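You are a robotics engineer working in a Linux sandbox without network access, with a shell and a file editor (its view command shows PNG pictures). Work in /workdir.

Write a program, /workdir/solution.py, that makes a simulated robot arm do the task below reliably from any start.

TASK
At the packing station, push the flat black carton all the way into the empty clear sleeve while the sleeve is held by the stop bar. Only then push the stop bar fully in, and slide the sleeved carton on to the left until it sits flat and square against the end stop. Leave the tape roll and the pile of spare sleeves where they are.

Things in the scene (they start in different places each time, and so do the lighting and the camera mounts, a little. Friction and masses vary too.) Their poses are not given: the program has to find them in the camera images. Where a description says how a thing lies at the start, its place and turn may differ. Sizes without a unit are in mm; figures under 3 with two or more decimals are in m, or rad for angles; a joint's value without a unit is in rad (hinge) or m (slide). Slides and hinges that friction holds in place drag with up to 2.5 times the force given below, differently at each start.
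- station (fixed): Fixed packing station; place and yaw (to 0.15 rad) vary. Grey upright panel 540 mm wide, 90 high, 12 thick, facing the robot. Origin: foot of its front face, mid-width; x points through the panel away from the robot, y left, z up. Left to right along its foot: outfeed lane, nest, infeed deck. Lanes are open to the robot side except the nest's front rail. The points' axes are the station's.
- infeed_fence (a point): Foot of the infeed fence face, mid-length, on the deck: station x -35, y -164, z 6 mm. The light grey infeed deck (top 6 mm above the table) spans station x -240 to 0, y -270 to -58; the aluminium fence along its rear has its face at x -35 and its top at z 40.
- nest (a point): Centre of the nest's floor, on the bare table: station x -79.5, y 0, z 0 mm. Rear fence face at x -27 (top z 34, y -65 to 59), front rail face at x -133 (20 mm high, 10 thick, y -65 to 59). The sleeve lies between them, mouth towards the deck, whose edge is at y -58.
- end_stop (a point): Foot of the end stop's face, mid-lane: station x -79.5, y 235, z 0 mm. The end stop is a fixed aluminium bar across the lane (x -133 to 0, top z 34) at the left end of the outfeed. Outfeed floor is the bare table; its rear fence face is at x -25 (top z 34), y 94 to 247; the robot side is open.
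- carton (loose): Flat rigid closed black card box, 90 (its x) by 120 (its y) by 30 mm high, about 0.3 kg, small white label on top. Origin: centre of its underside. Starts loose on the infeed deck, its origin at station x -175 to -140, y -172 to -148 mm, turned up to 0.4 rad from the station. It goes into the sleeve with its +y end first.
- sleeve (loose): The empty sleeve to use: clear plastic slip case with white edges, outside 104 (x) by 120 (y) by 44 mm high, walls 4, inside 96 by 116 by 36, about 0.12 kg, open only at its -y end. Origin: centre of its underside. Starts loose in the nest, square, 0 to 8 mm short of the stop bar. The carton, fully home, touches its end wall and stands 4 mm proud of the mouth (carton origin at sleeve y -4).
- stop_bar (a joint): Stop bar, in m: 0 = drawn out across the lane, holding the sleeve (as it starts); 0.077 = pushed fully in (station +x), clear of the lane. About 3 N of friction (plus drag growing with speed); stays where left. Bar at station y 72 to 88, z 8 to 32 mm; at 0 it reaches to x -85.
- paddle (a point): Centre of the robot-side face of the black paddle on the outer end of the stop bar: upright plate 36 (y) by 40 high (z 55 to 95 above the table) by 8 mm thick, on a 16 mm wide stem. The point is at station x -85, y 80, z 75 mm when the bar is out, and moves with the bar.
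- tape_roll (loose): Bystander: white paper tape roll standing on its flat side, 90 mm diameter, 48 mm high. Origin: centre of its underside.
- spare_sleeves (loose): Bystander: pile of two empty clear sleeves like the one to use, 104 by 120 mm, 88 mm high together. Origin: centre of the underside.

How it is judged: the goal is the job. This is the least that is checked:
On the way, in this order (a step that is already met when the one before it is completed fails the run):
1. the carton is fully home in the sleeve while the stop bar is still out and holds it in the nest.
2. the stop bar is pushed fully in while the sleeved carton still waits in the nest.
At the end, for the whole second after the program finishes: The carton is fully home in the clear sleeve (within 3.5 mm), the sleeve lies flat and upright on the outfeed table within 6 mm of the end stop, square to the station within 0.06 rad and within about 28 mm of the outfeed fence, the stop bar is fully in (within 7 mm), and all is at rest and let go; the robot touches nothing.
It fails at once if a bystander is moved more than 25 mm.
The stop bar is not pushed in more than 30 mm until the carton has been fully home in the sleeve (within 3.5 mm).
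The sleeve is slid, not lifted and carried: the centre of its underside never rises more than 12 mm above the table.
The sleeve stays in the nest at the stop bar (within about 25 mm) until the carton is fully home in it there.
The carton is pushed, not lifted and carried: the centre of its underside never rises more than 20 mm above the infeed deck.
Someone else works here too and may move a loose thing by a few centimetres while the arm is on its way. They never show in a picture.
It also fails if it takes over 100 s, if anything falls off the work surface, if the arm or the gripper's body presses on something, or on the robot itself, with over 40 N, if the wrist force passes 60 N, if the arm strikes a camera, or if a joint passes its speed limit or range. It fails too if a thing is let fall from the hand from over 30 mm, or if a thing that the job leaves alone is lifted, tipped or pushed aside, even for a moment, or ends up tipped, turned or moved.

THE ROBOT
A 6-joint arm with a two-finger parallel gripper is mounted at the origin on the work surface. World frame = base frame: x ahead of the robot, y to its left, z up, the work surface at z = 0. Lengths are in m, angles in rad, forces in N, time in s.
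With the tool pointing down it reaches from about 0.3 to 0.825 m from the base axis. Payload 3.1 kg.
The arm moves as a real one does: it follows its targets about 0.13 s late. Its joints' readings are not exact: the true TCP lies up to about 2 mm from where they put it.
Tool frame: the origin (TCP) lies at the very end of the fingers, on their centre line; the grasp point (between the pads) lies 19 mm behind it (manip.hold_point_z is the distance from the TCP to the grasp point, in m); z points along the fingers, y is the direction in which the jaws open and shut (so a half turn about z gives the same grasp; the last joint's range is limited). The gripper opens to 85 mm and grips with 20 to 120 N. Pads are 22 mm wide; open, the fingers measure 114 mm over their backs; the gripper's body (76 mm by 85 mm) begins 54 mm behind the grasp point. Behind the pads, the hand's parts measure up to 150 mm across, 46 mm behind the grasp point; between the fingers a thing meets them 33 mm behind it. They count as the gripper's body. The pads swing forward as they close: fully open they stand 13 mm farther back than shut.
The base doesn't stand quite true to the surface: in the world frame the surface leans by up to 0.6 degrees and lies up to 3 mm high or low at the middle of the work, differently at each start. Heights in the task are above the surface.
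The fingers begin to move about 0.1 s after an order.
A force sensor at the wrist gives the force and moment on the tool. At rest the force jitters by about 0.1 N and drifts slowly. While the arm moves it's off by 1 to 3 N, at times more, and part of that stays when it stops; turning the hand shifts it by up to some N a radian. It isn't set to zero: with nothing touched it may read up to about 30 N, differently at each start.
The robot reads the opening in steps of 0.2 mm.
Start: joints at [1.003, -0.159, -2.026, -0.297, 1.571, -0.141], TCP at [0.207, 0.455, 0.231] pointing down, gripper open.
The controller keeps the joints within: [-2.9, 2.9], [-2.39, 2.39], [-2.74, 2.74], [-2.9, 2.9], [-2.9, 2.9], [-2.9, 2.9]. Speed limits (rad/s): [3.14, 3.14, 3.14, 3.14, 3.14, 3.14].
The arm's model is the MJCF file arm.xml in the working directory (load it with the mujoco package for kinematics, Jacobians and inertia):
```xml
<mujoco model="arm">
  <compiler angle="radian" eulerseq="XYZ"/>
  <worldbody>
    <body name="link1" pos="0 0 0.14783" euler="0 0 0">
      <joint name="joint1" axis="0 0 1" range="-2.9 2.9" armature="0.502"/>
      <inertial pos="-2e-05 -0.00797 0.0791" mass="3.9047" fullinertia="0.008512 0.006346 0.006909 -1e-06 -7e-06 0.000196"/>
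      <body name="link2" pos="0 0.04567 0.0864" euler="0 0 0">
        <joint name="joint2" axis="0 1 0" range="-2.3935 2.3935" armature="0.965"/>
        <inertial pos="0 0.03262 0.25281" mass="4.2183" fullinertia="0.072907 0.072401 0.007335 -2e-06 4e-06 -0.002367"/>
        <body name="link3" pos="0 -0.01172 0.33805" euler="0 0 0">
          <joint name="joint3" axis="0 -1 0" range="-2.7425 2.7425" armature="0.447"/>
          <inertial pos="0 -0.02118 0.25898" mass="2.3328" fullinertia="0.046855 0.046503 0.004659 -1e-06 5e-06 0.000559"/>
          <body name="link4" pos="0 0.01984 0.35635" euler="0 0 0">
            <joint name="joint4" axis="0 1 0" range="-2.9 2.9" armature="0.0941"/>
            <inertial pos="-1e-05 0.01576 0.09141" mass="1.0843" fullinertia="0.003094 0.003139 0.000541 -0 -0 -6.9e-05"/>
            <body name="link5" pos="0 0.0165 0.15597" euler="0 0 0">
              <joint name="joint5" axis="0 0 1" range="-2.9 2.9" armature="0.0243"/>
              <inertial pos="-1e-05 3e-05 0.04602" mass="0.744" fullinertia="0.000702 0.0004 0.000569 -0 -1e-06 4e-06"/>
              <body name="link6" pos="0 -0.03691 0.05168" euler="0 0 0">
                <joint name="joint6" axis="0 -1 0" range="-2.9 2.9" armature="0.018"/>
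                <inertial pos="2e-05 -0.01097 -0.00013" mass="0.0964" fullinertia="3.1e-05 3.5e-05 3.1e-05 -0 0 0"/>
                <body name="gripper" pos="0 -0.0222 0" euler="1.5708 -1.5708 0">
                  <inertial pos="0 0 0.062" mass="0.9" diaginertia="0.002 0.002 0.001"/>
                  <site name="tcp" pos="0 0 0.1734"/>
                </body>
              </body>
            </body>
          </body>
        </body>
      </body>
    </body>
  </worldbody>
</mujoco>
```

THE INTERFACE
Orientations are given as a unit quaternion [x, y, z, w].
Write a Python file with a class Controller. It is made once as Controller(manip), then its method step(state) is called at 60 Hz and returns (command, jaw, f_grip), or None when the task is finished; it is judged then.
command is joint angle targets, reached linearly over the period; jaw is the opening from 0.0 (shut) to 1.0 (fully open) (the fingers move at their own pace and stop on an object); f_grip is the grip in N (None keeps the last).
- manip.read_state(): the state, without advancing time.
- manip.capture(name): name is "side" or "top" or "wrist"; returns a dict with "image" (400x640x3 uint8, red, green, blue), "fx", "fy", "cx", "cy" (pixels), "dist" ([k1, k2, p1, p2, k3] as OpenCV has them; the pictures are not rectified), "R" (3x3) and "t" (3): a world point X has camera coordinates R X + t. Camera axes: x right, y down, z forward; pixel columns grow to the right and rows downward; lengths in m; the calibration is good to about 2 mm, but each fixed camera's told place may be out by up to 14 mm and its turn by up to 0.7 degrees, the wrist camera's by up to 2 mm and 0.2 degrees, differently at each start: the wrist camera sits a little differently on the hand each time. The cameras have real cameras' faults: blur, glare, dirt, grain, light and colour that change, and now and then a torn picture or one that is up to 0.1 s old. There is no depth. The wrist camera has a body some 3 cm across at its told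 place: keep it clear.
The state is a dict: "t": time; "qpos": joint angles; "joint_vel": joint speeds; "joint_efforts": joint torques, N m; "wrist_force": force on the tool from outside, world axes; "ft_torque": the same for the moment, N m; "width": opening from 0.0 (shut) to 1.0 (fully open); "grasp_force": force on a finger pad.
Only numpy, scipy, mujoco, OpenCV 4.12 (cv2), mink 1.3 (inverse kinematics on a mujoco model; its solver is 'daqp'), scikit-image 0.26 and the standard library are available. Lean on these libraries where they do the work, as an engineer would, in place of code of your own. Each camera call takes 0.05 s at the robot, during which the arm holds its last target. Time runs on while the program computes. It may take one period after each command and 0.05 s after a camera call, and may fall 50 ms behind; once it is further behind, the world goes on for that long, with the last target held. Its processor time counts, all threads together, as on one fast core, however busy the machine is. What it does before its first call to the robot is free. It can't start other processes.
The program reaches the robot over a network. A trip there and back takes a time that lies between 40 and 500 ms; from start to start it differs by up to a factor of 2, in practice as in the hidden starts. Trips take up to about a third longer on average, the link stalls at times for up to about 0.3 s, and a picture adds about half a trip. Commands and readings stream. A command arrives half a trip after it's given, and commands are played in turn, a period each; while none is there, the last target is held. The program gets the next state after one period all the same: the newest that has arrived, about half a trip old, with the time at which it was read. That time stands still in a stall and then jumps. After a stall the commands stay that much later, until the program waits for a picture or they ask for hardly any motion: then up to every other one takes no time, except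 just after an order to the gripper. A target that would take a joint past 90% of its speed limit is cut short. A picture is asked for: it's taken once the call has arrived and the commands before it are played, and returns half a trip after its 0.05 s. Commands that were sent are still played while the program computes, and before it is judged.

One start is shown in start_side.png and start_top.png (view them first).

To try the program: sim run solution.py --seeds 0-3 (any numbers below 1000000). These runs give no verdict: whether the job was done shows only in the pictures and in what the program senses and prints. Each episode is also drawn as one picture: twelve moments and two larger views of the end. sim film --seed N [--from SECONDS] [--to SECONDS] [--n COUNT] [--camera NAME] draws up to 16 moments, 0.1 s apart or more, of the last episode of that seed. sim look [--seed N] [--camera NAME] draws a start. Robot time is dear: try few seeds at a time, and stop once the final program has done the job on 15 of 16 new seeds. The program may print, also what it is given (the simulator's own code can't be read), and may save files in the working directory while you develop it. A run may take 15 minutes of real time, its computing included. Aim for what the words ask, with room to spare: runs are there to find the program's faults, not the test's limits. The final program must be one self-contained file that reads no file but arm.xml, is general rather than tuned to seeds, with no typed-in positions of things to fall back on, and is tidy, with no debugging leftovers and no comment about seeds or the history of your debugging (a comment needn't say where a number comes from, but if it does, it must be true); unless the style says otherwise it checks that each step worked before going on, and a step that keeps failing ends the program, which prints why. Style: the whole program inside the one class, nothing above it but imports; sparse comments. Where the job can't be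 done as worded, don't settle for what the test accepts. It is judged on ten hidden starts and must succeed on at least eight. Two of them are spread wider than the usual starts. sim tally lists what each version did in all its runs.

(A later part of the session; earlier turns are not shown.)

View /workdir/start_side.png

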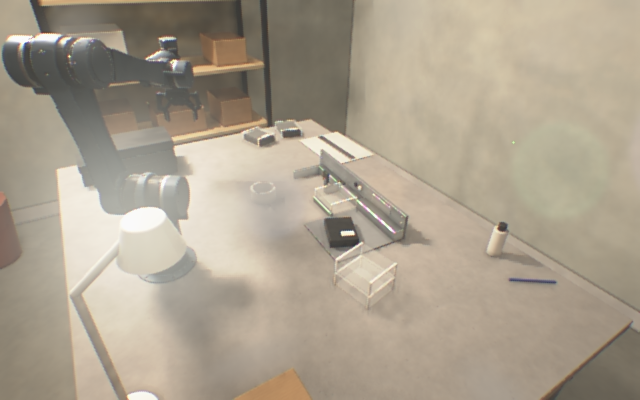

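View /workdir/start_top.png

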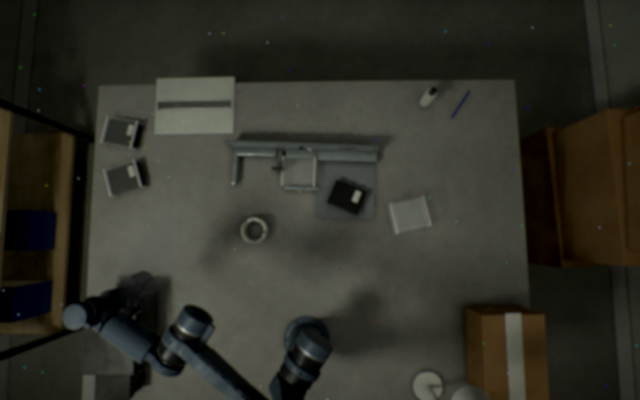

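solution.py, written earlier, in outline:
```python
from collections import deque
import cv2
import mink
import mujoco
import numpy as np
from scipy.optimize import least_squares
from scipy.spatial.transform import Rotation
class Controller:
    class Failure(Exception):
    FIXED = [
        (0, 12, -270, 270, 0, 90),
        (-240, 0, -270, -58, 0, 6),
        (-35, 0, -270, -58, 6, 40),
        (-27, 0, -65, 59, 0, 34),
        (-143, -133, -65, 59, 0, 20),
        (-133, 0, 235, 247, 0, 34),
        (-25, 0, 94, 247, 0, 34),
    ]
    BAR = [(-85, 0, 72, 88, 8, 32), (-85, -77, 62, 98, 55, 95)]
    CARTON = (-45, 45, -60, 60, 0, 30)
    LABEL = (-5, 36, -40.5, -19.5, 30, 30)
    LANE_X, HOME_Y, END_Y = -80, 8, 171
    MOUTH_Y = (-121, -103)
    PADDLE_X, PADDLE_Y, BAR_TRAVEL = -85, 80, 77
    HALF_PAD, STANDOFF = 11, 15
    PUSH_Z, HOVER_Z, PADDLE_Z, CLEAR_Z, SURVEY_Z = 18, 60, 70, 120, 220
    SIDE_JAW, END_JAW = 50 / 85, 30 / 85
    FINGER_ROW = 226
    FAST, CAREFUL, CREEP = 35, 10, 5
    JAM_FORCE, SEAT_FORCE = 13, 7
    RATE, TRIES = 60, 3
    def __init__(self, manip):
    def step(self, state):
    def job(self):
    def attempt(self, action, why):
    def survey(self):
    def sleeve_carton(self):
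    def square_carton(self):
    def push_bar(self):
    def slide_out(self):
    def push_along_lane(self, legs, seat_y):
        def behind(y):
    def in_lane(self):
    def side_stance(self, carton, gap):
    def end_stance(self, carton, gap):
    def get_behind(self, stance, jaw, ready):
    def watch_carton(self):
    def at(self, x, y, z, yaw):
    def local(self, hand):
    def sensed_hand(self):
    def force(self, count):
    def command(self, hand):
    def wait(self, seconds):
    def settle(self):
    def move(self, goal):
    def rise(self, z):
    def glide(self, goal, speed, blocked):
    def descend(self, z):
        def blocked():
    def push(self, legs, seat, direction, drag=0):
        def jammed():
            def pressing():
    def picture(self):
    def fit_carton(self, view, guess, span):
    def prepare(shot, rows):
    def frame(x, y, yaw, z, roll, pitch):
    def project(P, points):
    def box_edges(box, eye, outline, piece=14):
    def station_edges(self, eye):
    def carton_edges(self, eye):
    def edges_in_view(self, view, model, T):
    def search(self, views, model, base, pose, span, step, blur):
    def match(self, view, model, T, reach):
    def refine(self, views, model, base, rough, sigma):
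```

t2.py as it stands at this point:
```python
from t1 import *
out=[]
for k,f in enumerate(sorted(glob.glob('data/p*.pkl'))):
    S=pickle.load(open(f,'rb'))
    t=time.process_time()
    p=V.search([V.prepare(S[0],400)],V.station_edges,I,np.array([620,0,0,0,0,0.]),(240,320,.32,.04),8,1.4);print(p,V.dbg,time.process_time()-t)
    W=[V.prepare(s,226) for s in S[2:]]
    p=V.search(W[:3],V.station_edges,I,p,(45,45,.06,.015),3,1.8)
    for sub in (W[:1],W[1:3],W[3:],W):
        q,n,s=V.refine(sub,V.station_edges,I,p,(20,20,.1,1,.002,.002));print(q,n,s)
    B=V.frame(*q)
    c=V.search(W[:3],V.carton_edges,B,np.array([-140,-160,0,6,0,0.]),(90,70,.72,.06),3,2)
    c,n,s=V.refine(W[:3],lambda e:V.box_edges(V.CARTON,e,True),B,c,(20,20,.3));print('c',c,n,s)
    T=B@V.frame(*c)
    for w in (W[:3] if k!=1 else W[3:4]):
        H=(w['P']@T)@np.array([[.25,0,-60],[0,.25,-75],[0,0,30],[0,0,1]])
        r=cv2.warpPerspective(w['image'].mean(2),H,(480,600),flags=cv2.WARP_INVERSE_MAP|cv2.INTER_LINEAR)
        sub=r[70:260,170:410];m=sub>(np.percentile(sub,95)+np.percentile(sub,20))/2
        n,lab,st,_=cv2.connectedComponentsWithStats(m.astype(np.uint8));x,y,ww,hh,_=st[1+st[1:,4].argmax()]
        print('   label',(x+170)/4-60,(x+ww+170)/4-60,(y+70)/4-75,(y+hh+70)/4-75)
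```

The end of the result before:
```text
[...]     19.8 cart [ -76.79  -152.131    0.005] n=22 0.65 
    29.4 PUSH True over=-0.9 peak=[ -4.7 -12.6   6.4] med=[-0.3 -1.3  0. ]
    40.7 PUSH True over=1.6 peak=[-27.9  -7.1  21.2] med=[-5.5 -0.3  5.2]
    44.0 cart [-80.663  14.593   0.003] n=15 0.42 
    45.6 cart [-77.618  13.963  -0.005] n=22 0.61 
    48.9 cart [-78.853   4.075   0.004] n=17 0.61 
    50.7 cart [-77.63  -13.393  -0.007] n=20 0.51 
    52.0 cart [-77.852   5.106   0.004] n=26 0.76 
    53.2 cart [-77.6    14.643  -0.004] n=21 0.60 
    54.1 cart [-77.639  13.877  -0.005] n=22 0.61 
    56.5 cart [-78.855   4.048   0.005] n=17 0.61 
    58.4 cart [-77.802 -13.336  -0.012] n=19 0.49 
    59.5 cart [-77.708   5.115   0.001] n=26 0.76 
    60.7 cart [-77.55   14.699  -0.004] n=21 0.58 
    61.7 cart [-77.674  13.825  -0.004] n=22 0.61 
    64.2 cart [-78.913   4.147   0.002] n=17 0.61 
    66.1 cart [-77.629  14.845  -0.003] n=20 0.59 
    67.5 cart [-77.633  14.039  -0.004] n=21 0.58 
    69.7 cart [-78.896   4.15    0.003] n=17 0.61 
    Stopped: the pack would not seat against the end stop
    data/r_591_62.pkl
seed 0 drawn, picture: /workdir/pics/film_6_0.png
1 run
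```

```bash
cd /workdir; cat > show.py <<'E'
import pickle,sys,cv2,numpy as np
from solution import Controller
V=Controller(None)
L,F=pickle.load(open(sys.argv[1],'rb'))
ims=[]
for views,name,base,pose,_ in F:
    for v in views:
        im=cv2.resize(v['image'][...,::-1],None,fx=1.4,fy=1.4,interpolation=cv2.INTER_CUBIC)
        p,mid,half,n,_=V.edges_in_view(v,getattr(V,name),base@V.frame(*pose))
        for m,h in zip(mid,half):
            a=((m-h*.5+.5)*1.4-.5)*16;b=((m+h*.5+.5)*1.4-.5)*16
            cv2.line(im,tuple(a.astype(int).tolist()),tuple(b.astype(int).tolist()),(0,0,255),1,cv2.LINE_AA,4)
        ims.append(im)
ims=ims[:12]
if len(ims)%2: ims.append(ims[0]*0)
cv2.imwrite('m.png',np.vstack([np.hstack(ims[i:i+2]) for i in range(0,len(ims),2)]))
E
cat > lg.py <<'E'
import pickle,sys,numpy as np
np.set_printoptions(precision=2,suppress=True,linewidth=170)
L,F=pickle.load(open(sys.argv[1],'rb'))
for a in sys.argv[2:]:
    t0,t1,k=map(float,a.split(':'))
    S=L[(L[:,0]>t0)&(L[:,0]<t1)].copy();S[:,9:12]-=S[0,9:12]
    print(S[::int(k)][:,[0,1,2,3,5,6,7,9,10,11,12]])
E
python show.py data/r_591_62.pkl; python lg.py data/r_591_62.pkl 9.7:15:6 23:29.3:8 34:40.5:7
```

View /workdir/m.png

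View /workdir/pics/film_6_0.png

```text
[[   9.88 -219.13 -122.49   18.   -220.13 -122.28   18.08    0.      0.      0.      0.59]
 [   9.97 -215.91 -123.65   18.   -220.13 -122.28   18.08   -0.07    0.06    0.09    0.59]
 [  10.07 -212.69 -124.81   18.   -220.2  -122.25   17.87    0.2     0.5     0.62    0.59]
 [  10.17 -209.47 -125.98   18.   -221.44 -122.16   15.56   -1.09    0.79   -0.56    0.59]
 [  10.28 -206.28 -127.22   18.   -217.36 -123.41   16.24   -0.62   -0.36    0.25    0.59]
 [  10.38 -203.22 -128.89   18.   -212.83 -124.94   16.97   -0.19    0.14   -0.19    0.59]
 [  10.47 -200.16 -130.56   18.   -209.3  -126.2    17.36    0.35    0.31    0.27    0.59]
 [  10.57 -197.14 -132.27   18.   -206.18 -127.59   17.59   -0.17   -0.14    0.49    0.59]
 [  10.67 -194.14 -134.     18.   -203.4  -129.07   17.63   -0.5    -0.04    1.44    0.59]
 [  10.78 -191.29 -135.6    18.   -199.78 -131.06   17.67   -1.54   -0.52   -0.2     0.59]
 [  10.87 -188.45 -137.21   18.   -197.25 -132.5    17.68   -1.34   -0.41   -0.51    0.59]
 [  10.97 -185.5  -138.84   18.   -193.98 -134.34   17.73   -0.54   -0.05   -0.32    0.59]
 [  11.07 -182.56 -140.47   18.   -191.02 -135.98   17.81   -0.75    0.36   -1.08    0.59]
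 [  11.18 -179.52 -142.12   18.   -187.75 -137.76   17.94   -1.34    0.62   -1.08    0.59]
 [  11.28 -176.48 -143.77   18.   -184.65 -139.41   18.08   -1.22    0.25   -0.32    0.59]
 [  11.37 -173.58 -145.3    18.   -182.02 -140.8    18.22   -0.89   -0.01   -0.53    0.59]
 [  11.48 -170.69 -146.83   18.   -178.23 -142.76   18.44   -0.78    0.51   -1.34    0.59]
 [  11.56 -167.71 -148.37   18.   -175.8  -144.     18.61   -1.13    0.21   -0.32    0.59]
 [  11.68 -164.72 -149.9    18.   -171.83 -146.     18.9    -0.64   -0.27    0.27    0.59]
 [  11.78 -161.53 -150.42   18.   -169.06 -147.44   18.98   -1.15   -0.02    0.95    0.59]
 [  11.88 -158.25 -150.42   18.   -165.91 -149.14   18.93   -1.34   -0.13    0.58    0.59]
 [  11.97 -154.96 -150.42   18.   -163.36 -150.17   18.69   -0.93    0.02    0.87    0.59]
 [  12.07 -151.67 -150.42   18.   -160.44 -150.62   18.41   -1.1     0.96    0.89    0.59]
 [  12.18 -148.38 -150.42   18.   -157.07 -151.2    18.24   -1.07    0.79    1.17    0.59]
 [  12.28 -145.1  -150.42   18.   -153.89 -151.77   18.15   -1.38    1.03    0.85    0.59]
 [  12.35 -143.67 -150.42   18.   -151.71 -151.82   18.14   -1.05    0.89    0.99    0.59]
 [  12.48 -143.17 -150.42   18.   -147.41 -151.35   18.06   -1.63    0.82    1.43    0.59]
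 [  12.58 -142.67 -150.42   18.   -144.59 -151.01   18.07   -0.94    0.63    0.81    0.59]
 [  12.68 -142.18 -150.42   18.   -143.58 -150.73   18.02   -1.17    0.1     0.81    0.59]
 [  12.78 -141.68 -150.42   18.   -143.06 -150.55   17.98   -1.33    0.36    1.04    0.59]
 [  12.87 -141.18 -150.42   18.   -142.64 -150.44   17.99   -1.24    0.3     0.99    0.59]
 [  12.97 -140.69 -150.42   18.   -142.1  -150.36   17.99   -1.02    0.32    1.12    0.59]
 [  13.08 -140.19 -150.42   18.   -141.56 -150.33   17.99   -0.92    0.58    1.17    0.59]
 [  13.18 -139.69 -150.42   18.   -141.06 -150.32   17.98   -1.25    0.69    1.07    0.59]
 [  13.28 -139.19 -150.42   18.   -140.56 -150.33   17.99   -1.31    0.42    0.78    0.59]
 [  13.37 -138.7  -150.42   18.   -140.14 -150.34   17.99   -1.32    0.6     0.9     0.59]
 [  13.46 -138.2  -150.42   18.   -139.68 -150.35   17.99   -1.46    0.71    1.15    0.59]
 [  13.57 -137.7  -150.42   18.   -139.14 -150.37   17.99   -1.54    0.7     0.89    0.59]
 [  13.68 -137.2  -150.42   18.   -138.56 -150.37   17.99   -1.13    0.61    0.96    0.59]
 [  13.78 -136.71 -150.42   18.   -138.06 -150.38   18.     -1.24    0.55    1.08    0.59]
 [  13.87 -136.21 -150.42   18.   -137.64 -150.38   18.     -1.42    0.53    1.1     0.59]
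 [  13.98 -135.71 -150.42   18.   -137.06 -150.38   18.     -1.52    0.57    1.4     0.59]
 [  14.07 -135.22 -150.42   18.   -136.6  -150.38   18.     -1.28    0.77    1.21    0.59]
 [  14.18 -134.72 -150.42   18.   -136.11 -150.38   18.     -1.45    0.77    1.1     0.59]
 [  14.27 -134.22 -150.42   18.   -135.65 -150.38   18.01   -1.45    0.34    1.06    0.59]
 [  14.38 -133.72 -150.42   18.   -135.11 -150.38   18.     -1.28    0.4     1.2     0.59]
 [  14.47 -133.23 -150.42   18.   -134.61 -150.38   18.01   -1.27    0.51    1.19    0.59]
 [  14.57 -132.73 -150.42   18.   -134.15 -150.38   18.01   -1.28    0.36    1.26    0.59]
 [  14.66 -132.23 -150.42   18.   -133.72 -150.37   17.99   -2.68    0.8     1.88    0.59]
 [  14.78 -133.06 -150.36   17.95 -133.53 -150.26   17.86   -9.44    0.92    8.6     0.59]
 [  14.88 -137.12 -150.26   17.86 -133.45 -150.25   17.77  -17.01    0.87   15.39    0.59]
 [  14.95 -145.8  -150.26   17.86 -133.4  -150.26   17.71  -21.45    1.     19.6     0.59]]
[[  23.01  -80.   -176.48   18.    -79.98 -180.01   18.02    0.      0.      0.      0.35]
 [  23.13  -80.   -175.16   18.    -79.94 -178.74   18.03    0.45    0.02   -0.33    0.35]
 [  23.26  -80.   -173.42   18.    -79.92 -177.56   18.01    0.01   -0.14    0.2     0.35]
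 [  23.4   -80.   -168.76   18.    -79.9  -176.18   17.98    0.4    -0.16    0.42    0.35]
 [  23.53  -80.   -164.11   18.    -79.93 -174.68   18.04    1.21    0.73   -1.32    0.35]
 [  23.68  -80.   -159.45   18.    -79.94 -171.83   18.04    0.08    0.16   -0.97    0.35]
 [  23.8   -80.   -154.8    18.    -79.95 -167.64   18.05    1.58    0.7    -0.84    0.35]
 [  23.93  -80.   -150.14   18.    -79.96 -163.03   18.05    1.43   -0.05   -0.55    0.35]
 [  24.06  -80.   -145.49   18.    -79.97 -158.72   18.06    0.46    0.11   -0.43    0.35]
 [  24.06  -80.   -144.9    18.    -79.97 -158.72   18.06    0.46    0.11   -0.43    0.35]
 [  24.34  -80.   -143.16   18.    -79.93 -148.99   18.06    0.35   -0.13    0.88    0.35]
 [  24.48  -80.   -138.5    18.    -79.93 -147.15   18.06   -0.1    -0.86    0.46    0.35]
 [  24.6   -80.   -133.85   18.    -79.93 -145.07   18.06    0.39   -0.2     0.65    0.35]
 [  24.73  -80.   -129.19   18.    -79.94 -142.08   18.07   -0.18   -0.62    0.44    0.35]
 [  24.86  -80.   -124.54   18.    -79.98 -137.71   18.09    1.56    0.21    0.05    0.35]
 [  24.99  -80.   -119.88   18.    -80.09 -133.01   18.11    0.96   -0.68    0.28    0.35]
 [  25.13  -80.   -115.23   18.    -80.25 -128.08   18.12    1.21   -0.34    0.61    0.35]
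 [  25.26  -80.   -110.57   18.    -80.45 -123.71   18.11    1.53   -0.76    0.86    0.35]
 [  25.41  -80.   -105.92   18.    -80.74 -118.45   18.09    1.06    0.51    0.45    0.35]
 [  25.54  -80.   -101.26   18.    -81.16 -113.86   17.97    1.21    0.03   -0.97    0.35]
 [  25.67  -80.    -96.6    18.    -80.13 -109.54   18.95    0.49    0.33   -0.83    0.35]
 [  25.78  -80.    -91.95   18.    -79.64 -105.56   19.25    0.88    0.38    0.01    0.35]
 [  25.78  -80.    -91.37   18.    -79.64 -105.56   19.25    0.88    0.38    0.01    0.35]
 [  26.06  -80.    -87.29   18.    -79.69  -96.16   18.52    0.96    0.15    0.75    0.35]
 [  26.21  -80.    -82.64   18.    -79.82  -92.75   18.25    1.18   -0.02    0.18    0.35]
 [  26.34  -80.    -77.98   18.    -79.91  -90.2    18.1     1.29   -0.61    0.66    0.35]
 [  26.48  -80.    -73.33   18.    -79.97  -85.82   18.02    1.25   -0.37    0.65    0.35]
 [  26.61  -80.    -70.67   18.    -80.04  -81.14   17.95    0.9     0.17    0.92    0.35]
 [  26.73  -80.    -70.01   18.    -80.1   -76.74   17.9     1.03   -0.54    0.13    0.35]
 [  26.86  -80.    -69.34   18.    -80.15  -72.42   17.85    0.45    0.38   -0.16    0.35]
 [  26.92  -80.    -68.93   18.    -80.17  -71.24   17.84    1.09    0.49   -0.37    0.35]
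 [  27.11  -80.    -68.85   18.    -80.17  -69.96   17.83    1.47    0.44   -0.82    0.35]
 [  27.27  -80.    -68.18   18.    -80.2   -69.45   17.8     1.22    0.28   -1.11    0.35]
 [  27.38  -80.    -67.52   18.    -80.16  -69.09   17.87    1.12    0.47   -1.3     0.35]
 [  27.54  -80.    -66.86   18.    -80.05  -68.64   18.      1.26    0.39   -1.24    0.35]
 [  27.66  -80.    -66.19   18.    -79.95  -68.07   18.14    1.04    0.51   -1.17    0.35]
 [  27.81  -80.    -65.53   18.    -79.79  -67.41   18.16    1.04   -0.      0.1     0.35]
 [  27.94  -80.    -64.87   18.    -79.76  -66.75   18.16    0.92   -0.38    0.05    0.35]
 [  28.07  -80.    -64.2    18.    -79.78  -66.07   18.16    1.17   -0.13    0.34    0.35]
 [  28.21  -80.    -63.54   18.    -79.83  -65.44   18.15    1.02   -0.15    0.69    0.35]
 [  28.34  -80.    -62.88   18.    -79.85  -64.76   18.14    1.08   -0.27    1.03    0.35]
 [  28.42  -80.    -62.3    18.    -79.85  -64.39   18.14    0.95   -0.47    1.3     0.35]
 [  28.42  -80.    -62.3    18.    -79.85  -64.39   18.14    0.95   -0.47    1.3     0.35]
 [  28.73  -80.    -61.88   18.    -79.85  -63.95   18.12   -0.69   -4.8     3.3     0.35]
 [  28.85  -80.    -61.22   18.    -79.84  -63.94   18.11   -0.87   -4.93    3.58    0.35]
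 [  29.01  -80.    -60.56   18.    -79.83  -63.91   18.11   -1.32   -6.39    4.12    0.35]
 [  29.12  -79.95  -61.46   18.03  -79.81  -63.9    18.11   -1.64   -7.44    4.48    0.35]
 [  29.25  -79.81  -68.63   18.11  -79.78  -63.87   18.11   -2.63   -9.04    5.12    0.35]]
[[  34.01 -111.     80.     73.49 -110.94   80.01   82.73    0.      0.      0.      0.  ]
 [  34.12 -111.     80.     70.   -110.91   79.85   78.94   -0.04    0.1    -0.53    0.  ]
 [  34.24 -111.     80.     70.   -110.92   79.86   74.57   -0.09   -0.02   -0.86    0.  ]
 [  34.35 -111.     80.     70.   -111.11   79.76   70.88    0.23    0.14   -1.08    0.  ]
 [  34.39 -111.     80.     70.   -111.21   79.74   70.15   -0.38   -0.16   -1.22    0.  ]
 [  34.58 -109.78   80.     70.   -110.87   79.85   70.09   -0.06   -0.04   -0.72    0.  ]
 [  34.71 -106.92   80.     70.   -110.87   79.86   70.1    -0.06    0.11   -0.59    0.  ]
 [  34.82 -104.07   80.     70.   -110.85   79.88   69.92    0.07    0.56    0.04    0.  ]
 [  34.94 -101.21   80.     70.   -111.44   79.69   67.17   -0.55    0.03   -1.64    0.  ]
 [  35.05  -98.36   80.     70.   -107.91   80.84   68.42   -0.02   -0.     -1.07    0.  ]
 [  35.17  -95.5    80.     70.   -103.66   81.43   69.69   -0.     -0.26   -0.53    0.  ]
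 [  35.28  -92.65   80.     70.   -100.67   80.98   69.75   -0.68    0.04   -0.36    0.  ]
 [  35.41  -89.8    80.     70.    -97.2    80.46   69.89   -0.31    0.17   -1.14    0.  ]
 [  35.52  -86.94   80.     70.    -94.29   80.19   69.89   -6.05   -1.28    4.24    0.  ]
 [  35.64  -84.09   80.     70.    -91.64   80.2    69.89   -5.75   -1.04    3.31    0.  ]
 [  35.75  -81.23   80.     70.    -88.98   80.2    69.9    -6.01   -0.69    3.23    0.  ]
 [  35.88  -78.38   80.     70.    -85.92   80.21   69.91   -6.22   -0.94    3.36    0.  ]
 [  35.99  -75.52   80.     70.    -83.05   80.23   69.92   -5.79   -1.14    3.6     0.  ]
 [  36.1   -72.67   80.     70.    -80.4    80.23   69.93   -5.84   -1.      3.67    0.  ]
 [  36.23  -69.82   80.     70.    -77.33   80.25   69.95   -6.08   -1.02    3.21    0.  ]
 [  36.33  -66.96   80.     70.    -74.67   80.25   69.96   -6.04   -1.11    3.69    0.  ]
 [  36.46  -64.11   80.     70.    -71.6    80.26   69.96   -5.99   -1.1     3.51    0.  ]
 [  36.57  -61.25   80.     70.    -68.94   80.27   69.98   -5.92   -0.55    3.78    0.  ]
 [  36.68  -58.4    80.     70.    -66.08   80.28   69.99   -5.83   -0.87    3.3     0.  ]
 [  36.81  -55.54   80.     70.    -63.02   80.29   70.     -5.97   -0.94    3.79    0.  ]
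 [  36.92  -52.69   80.     70.    -60.16   80.31   70.     -5.74   -0.33    3.54    0.  ]
 [  37.02  -49.83   80.     70.    -57.7    80.31   70.01   -5.38   -0.65    3.75    0.  ]
 [  37.15  -46.98   80.     70.    -54.63   80.33   70.02   -6.26   -0.79    4.03    0.  ]
 [  37.26  -44.13   80.     70.    -51.98   80.33   70.03   -5.99   -0.93    4.31    0.  ]
 [  37.38  -41.27   80.     70.    -49.11   80.34   70.05   -5.55   -0.58    4.25    0.  ]
 [  37.49  -38.42   80.     70.    -46.25   80.35   70.05   -6.01   -1.2     3.71    0.  ]
 [  37.59  -35.56   80.     70.    -43.8    80.36   70.06   -5.81   -0.72    3.65    0.  ]
 [  37.71  -32.71   80.     70.    -40.94   80.37   70.07   -5.77   -0.71    4.08    0.  ]
 [  37.85  -29.85   80.     70.    -37.47   80.38   70.08   -6.31   -0.81    4.37    0.  ]
 [  37.98  -27.     80.     70.    -34.4    80.39   70.09   -5.58   -0.66    4.13    0.  ]
 [  38.09  -26.42   80.     70.    -31.54   80.4    70.1    -5.83   -0.65    4.7     0.  ]
 [  38.17  -25.84   80.     70.    -29.49   80.41   70.11   -6.22   -0.79    4.6     0.  ]
 [  38.32  -25.26   80.     70.    -27.15   80.42   70.12   -5.53   -0.15    4.21    0.  ]
 [  38.44  -24.68   80.     70.    -26.38   80.42   70.12   -5.5    -0.56    4.27    0.  ]
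 [  38.55  -24.1    80.     70.    -25.82   80.42   70.13   -5.85   -0.44    4.16    0.  ]
 [  38.67  -23.52   80.     70.    -25.2    80.43   70.12   -5.77   -0.29    3.81    0.  ]
 [  38.79  -22.94   80.     70.    -24.62   80.43   70.13   -5.51   -0.56    4.13    0.  ]
 [  38.81  -22.61   80.     70.    -24.54   80.43   70.13   -5.72   -0.41    3.99    0.  ]
 [  39.02  -22.11   80.     70.    -23.52   80.43   70.14   -5.62   -0.26    4.02    0.  ]
 [  39.12  -21.53   80.     70.    -23.23   80.43   70.13   -5.87   -0.24    4.02    0.  ]
 [  39.26  -20.95   80.     70.    -22.71   80.43   70.14   -5.85   -0.31    3.92    0.  ]
 [  39.38  -20.37   80.     70.    -22.17   80.44   70.14   -5.87   -0.28    4.23    0.  ]
 [  39.48  -19.79   80.     70.    -21.63   80.44   70.14   -6.     -0.42    4.2     0.  ]
 [  39.59  -19.21   80.     70.    -21.09   80.44   70.14   -5.73   -0.31    4.18    0.  ]
 [  39.73  -18.63   80.     70.    -20.42   80.44   70.15   -5.6    -0.38    4.29    0.  ]
 [  39.84  -18.05   80.     70.    -19.84   80.44   70.15   -5.83   -0.34    4.2     0.  ]
 [  39.93  -17.47   80.     70.    -19.39   80.44   70.15   -5.7    -0.33    4.35    0.  ]
 [  40.08  -16.89   80.     70.    -18.68   80.45   70.15   -6.08   -0.38    4.05    0.  ]
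 [  40.19  -16.31   80.     70.    -18.1    80.45   70.15   -5.61   -0.4     4.21    0.  ]
 [  40.29  -15.73   80.     70.    -17.6    80.45   70.15   -5.88   -0.25    4.05    0.  ]
 [  40.42  -16.62   80.16   70.04  -17.41   80.49   70.12  -14.06   -2.83   10.08    0.  ]]
```

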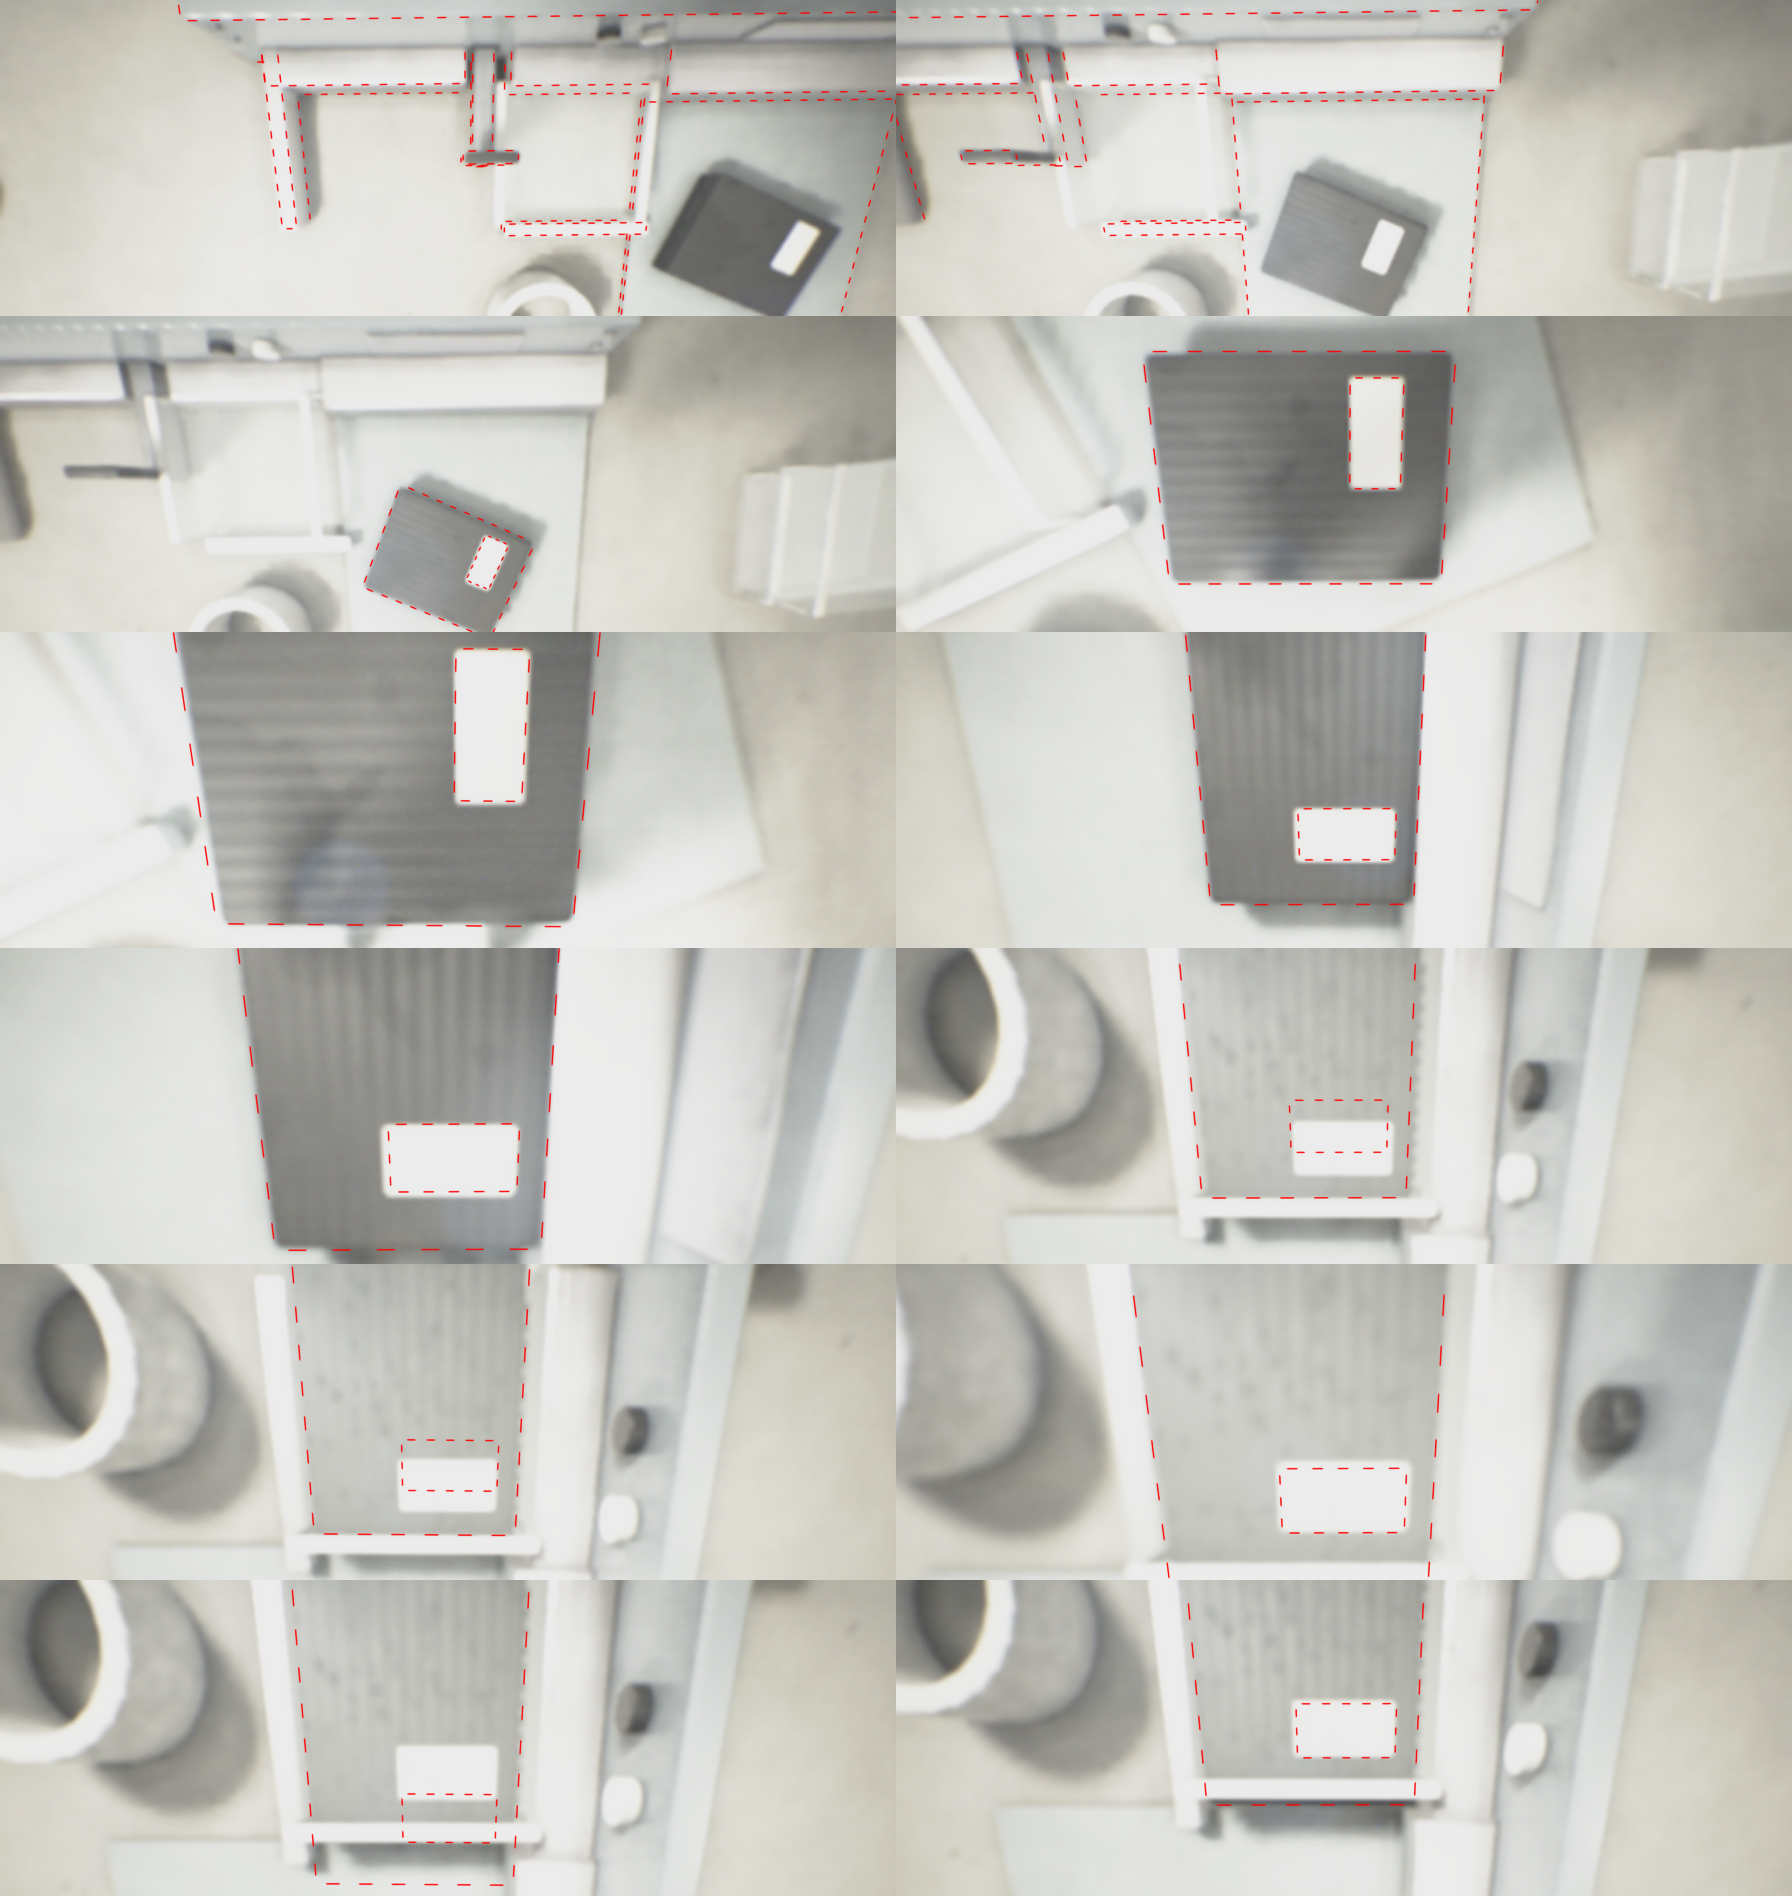

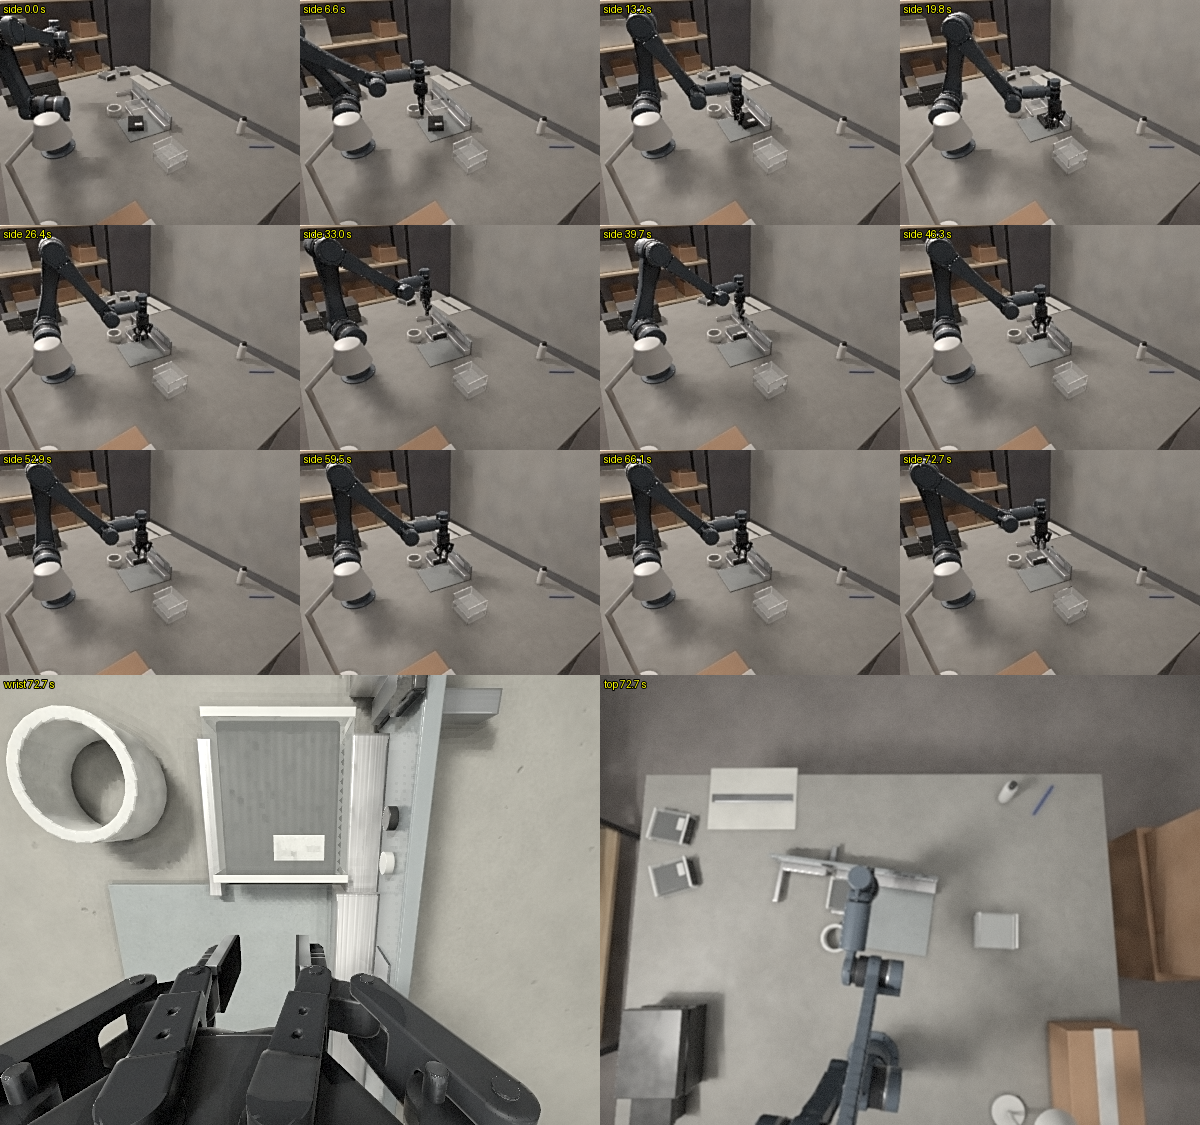

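```bash
cd /workdir; cat > t3.py <<'E'
import pickle,sys,cv2,numpy as np
from solution import Controller
V=Controller(None)
np.set_printoptions(precision=2,suppress=True,linewidth=200)
import glob
out=[]
def rect(v,T,z):
    H=(v['P']@T)@np.array([[.25,0,-150],[0,.25,-75],[0,0,z],[0,0,1]])
    return cv2.warpPerspective(np.float32(v['image']).mean(2),H,(560,680),flags=cv2.WARP_INVERSE_MAP|cv2.INTER_LINEAR)
def edges(prof,o):
    g=np.gradient(cv2.GaussianBlur(prof[None],(0,0),1.5)[0]);a=abs(g)
    return [(i/4+o,round(float(g[i]),1)) for i in range(1,len(g)-1) if a[i]>a[i-1] and a[i]>=a[i+1] and a[i]>.9]
for f in sorted(glob.glob('data/p*.pkl')):
    S=pickle.load(open(f,'rb'));I=np.eye(4)
    p=V.search([V.prepare(S[0],400)],V.station_edges,I,np.array([620,0,0,0,0,0.]),(240,320,.32,.04),8,1.4)
    W=[V.prepare(s,226) for s in S[2:]]
    p=V.search(W[:3],V.station_edges,I,p,(45,45,.06,.015),3,1.8)
    q,n,s=V.refine(W[4:],V.station_edges,I,p,(20,20,.1,1,.002,.002))
    r=rect(W[4],V.frame(*q),44)
    print(edges(r[:,120:200].mean(1),-75))
L,F=pickle.load(open('data/r_591_62.pkl','rb'))
for k in (6,10):
    v=F[k][0][0]
    print('rim',edges(rect(v,F[k][2],44)[:,120:200].mean(1),-75))
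    print('label',edges(rect(v,F[k][2],34)[:,320:380].mean(1),-75))
E
python t3.py
```

```text
[(-63.5, 30.5), (-53.0, 5.8), (-46.5, -5.2), (-42.0, 0.9), (61.25, 1.4)]
[(-46.0, 21.2), (-43.0, -0.9), (71.25, -2.3)]
[(-1.0, 20.3), (61.25, 3.6), (67.75, -5.5)]
[(-40.25, 21.1), (62.5, 1.0), (69.5, -2.5)]
rim [(-72.5, 50.6), (-62.75, -2.4), (-56.75, -1.2), (-51.75, 9.7), (-43.5, -6.7), (45.5, -44.8)]
label [(-65.0, -3.8), (-54.25, 12.0), (-45.5, -6.7), (-35.75, 5.8), (-13.25, -5.5), (49.25, -41.6)]
rim [(-67.75, -2.2), (-62.5, -1.6), (-59.25, -1.1), (-53.75, -4.0), (-51.5, 16.0), (-43.25, -6.7), (25.0, -46.0)]
label [(-67.75, -3.5), (-65.0, -2.4), (-55.25, -3.9), (-52.5, 17.9), (-44.0, -7.5), (-35.25, 6.5), (-12.75, -6.3), (28.75, -39.5)]
```

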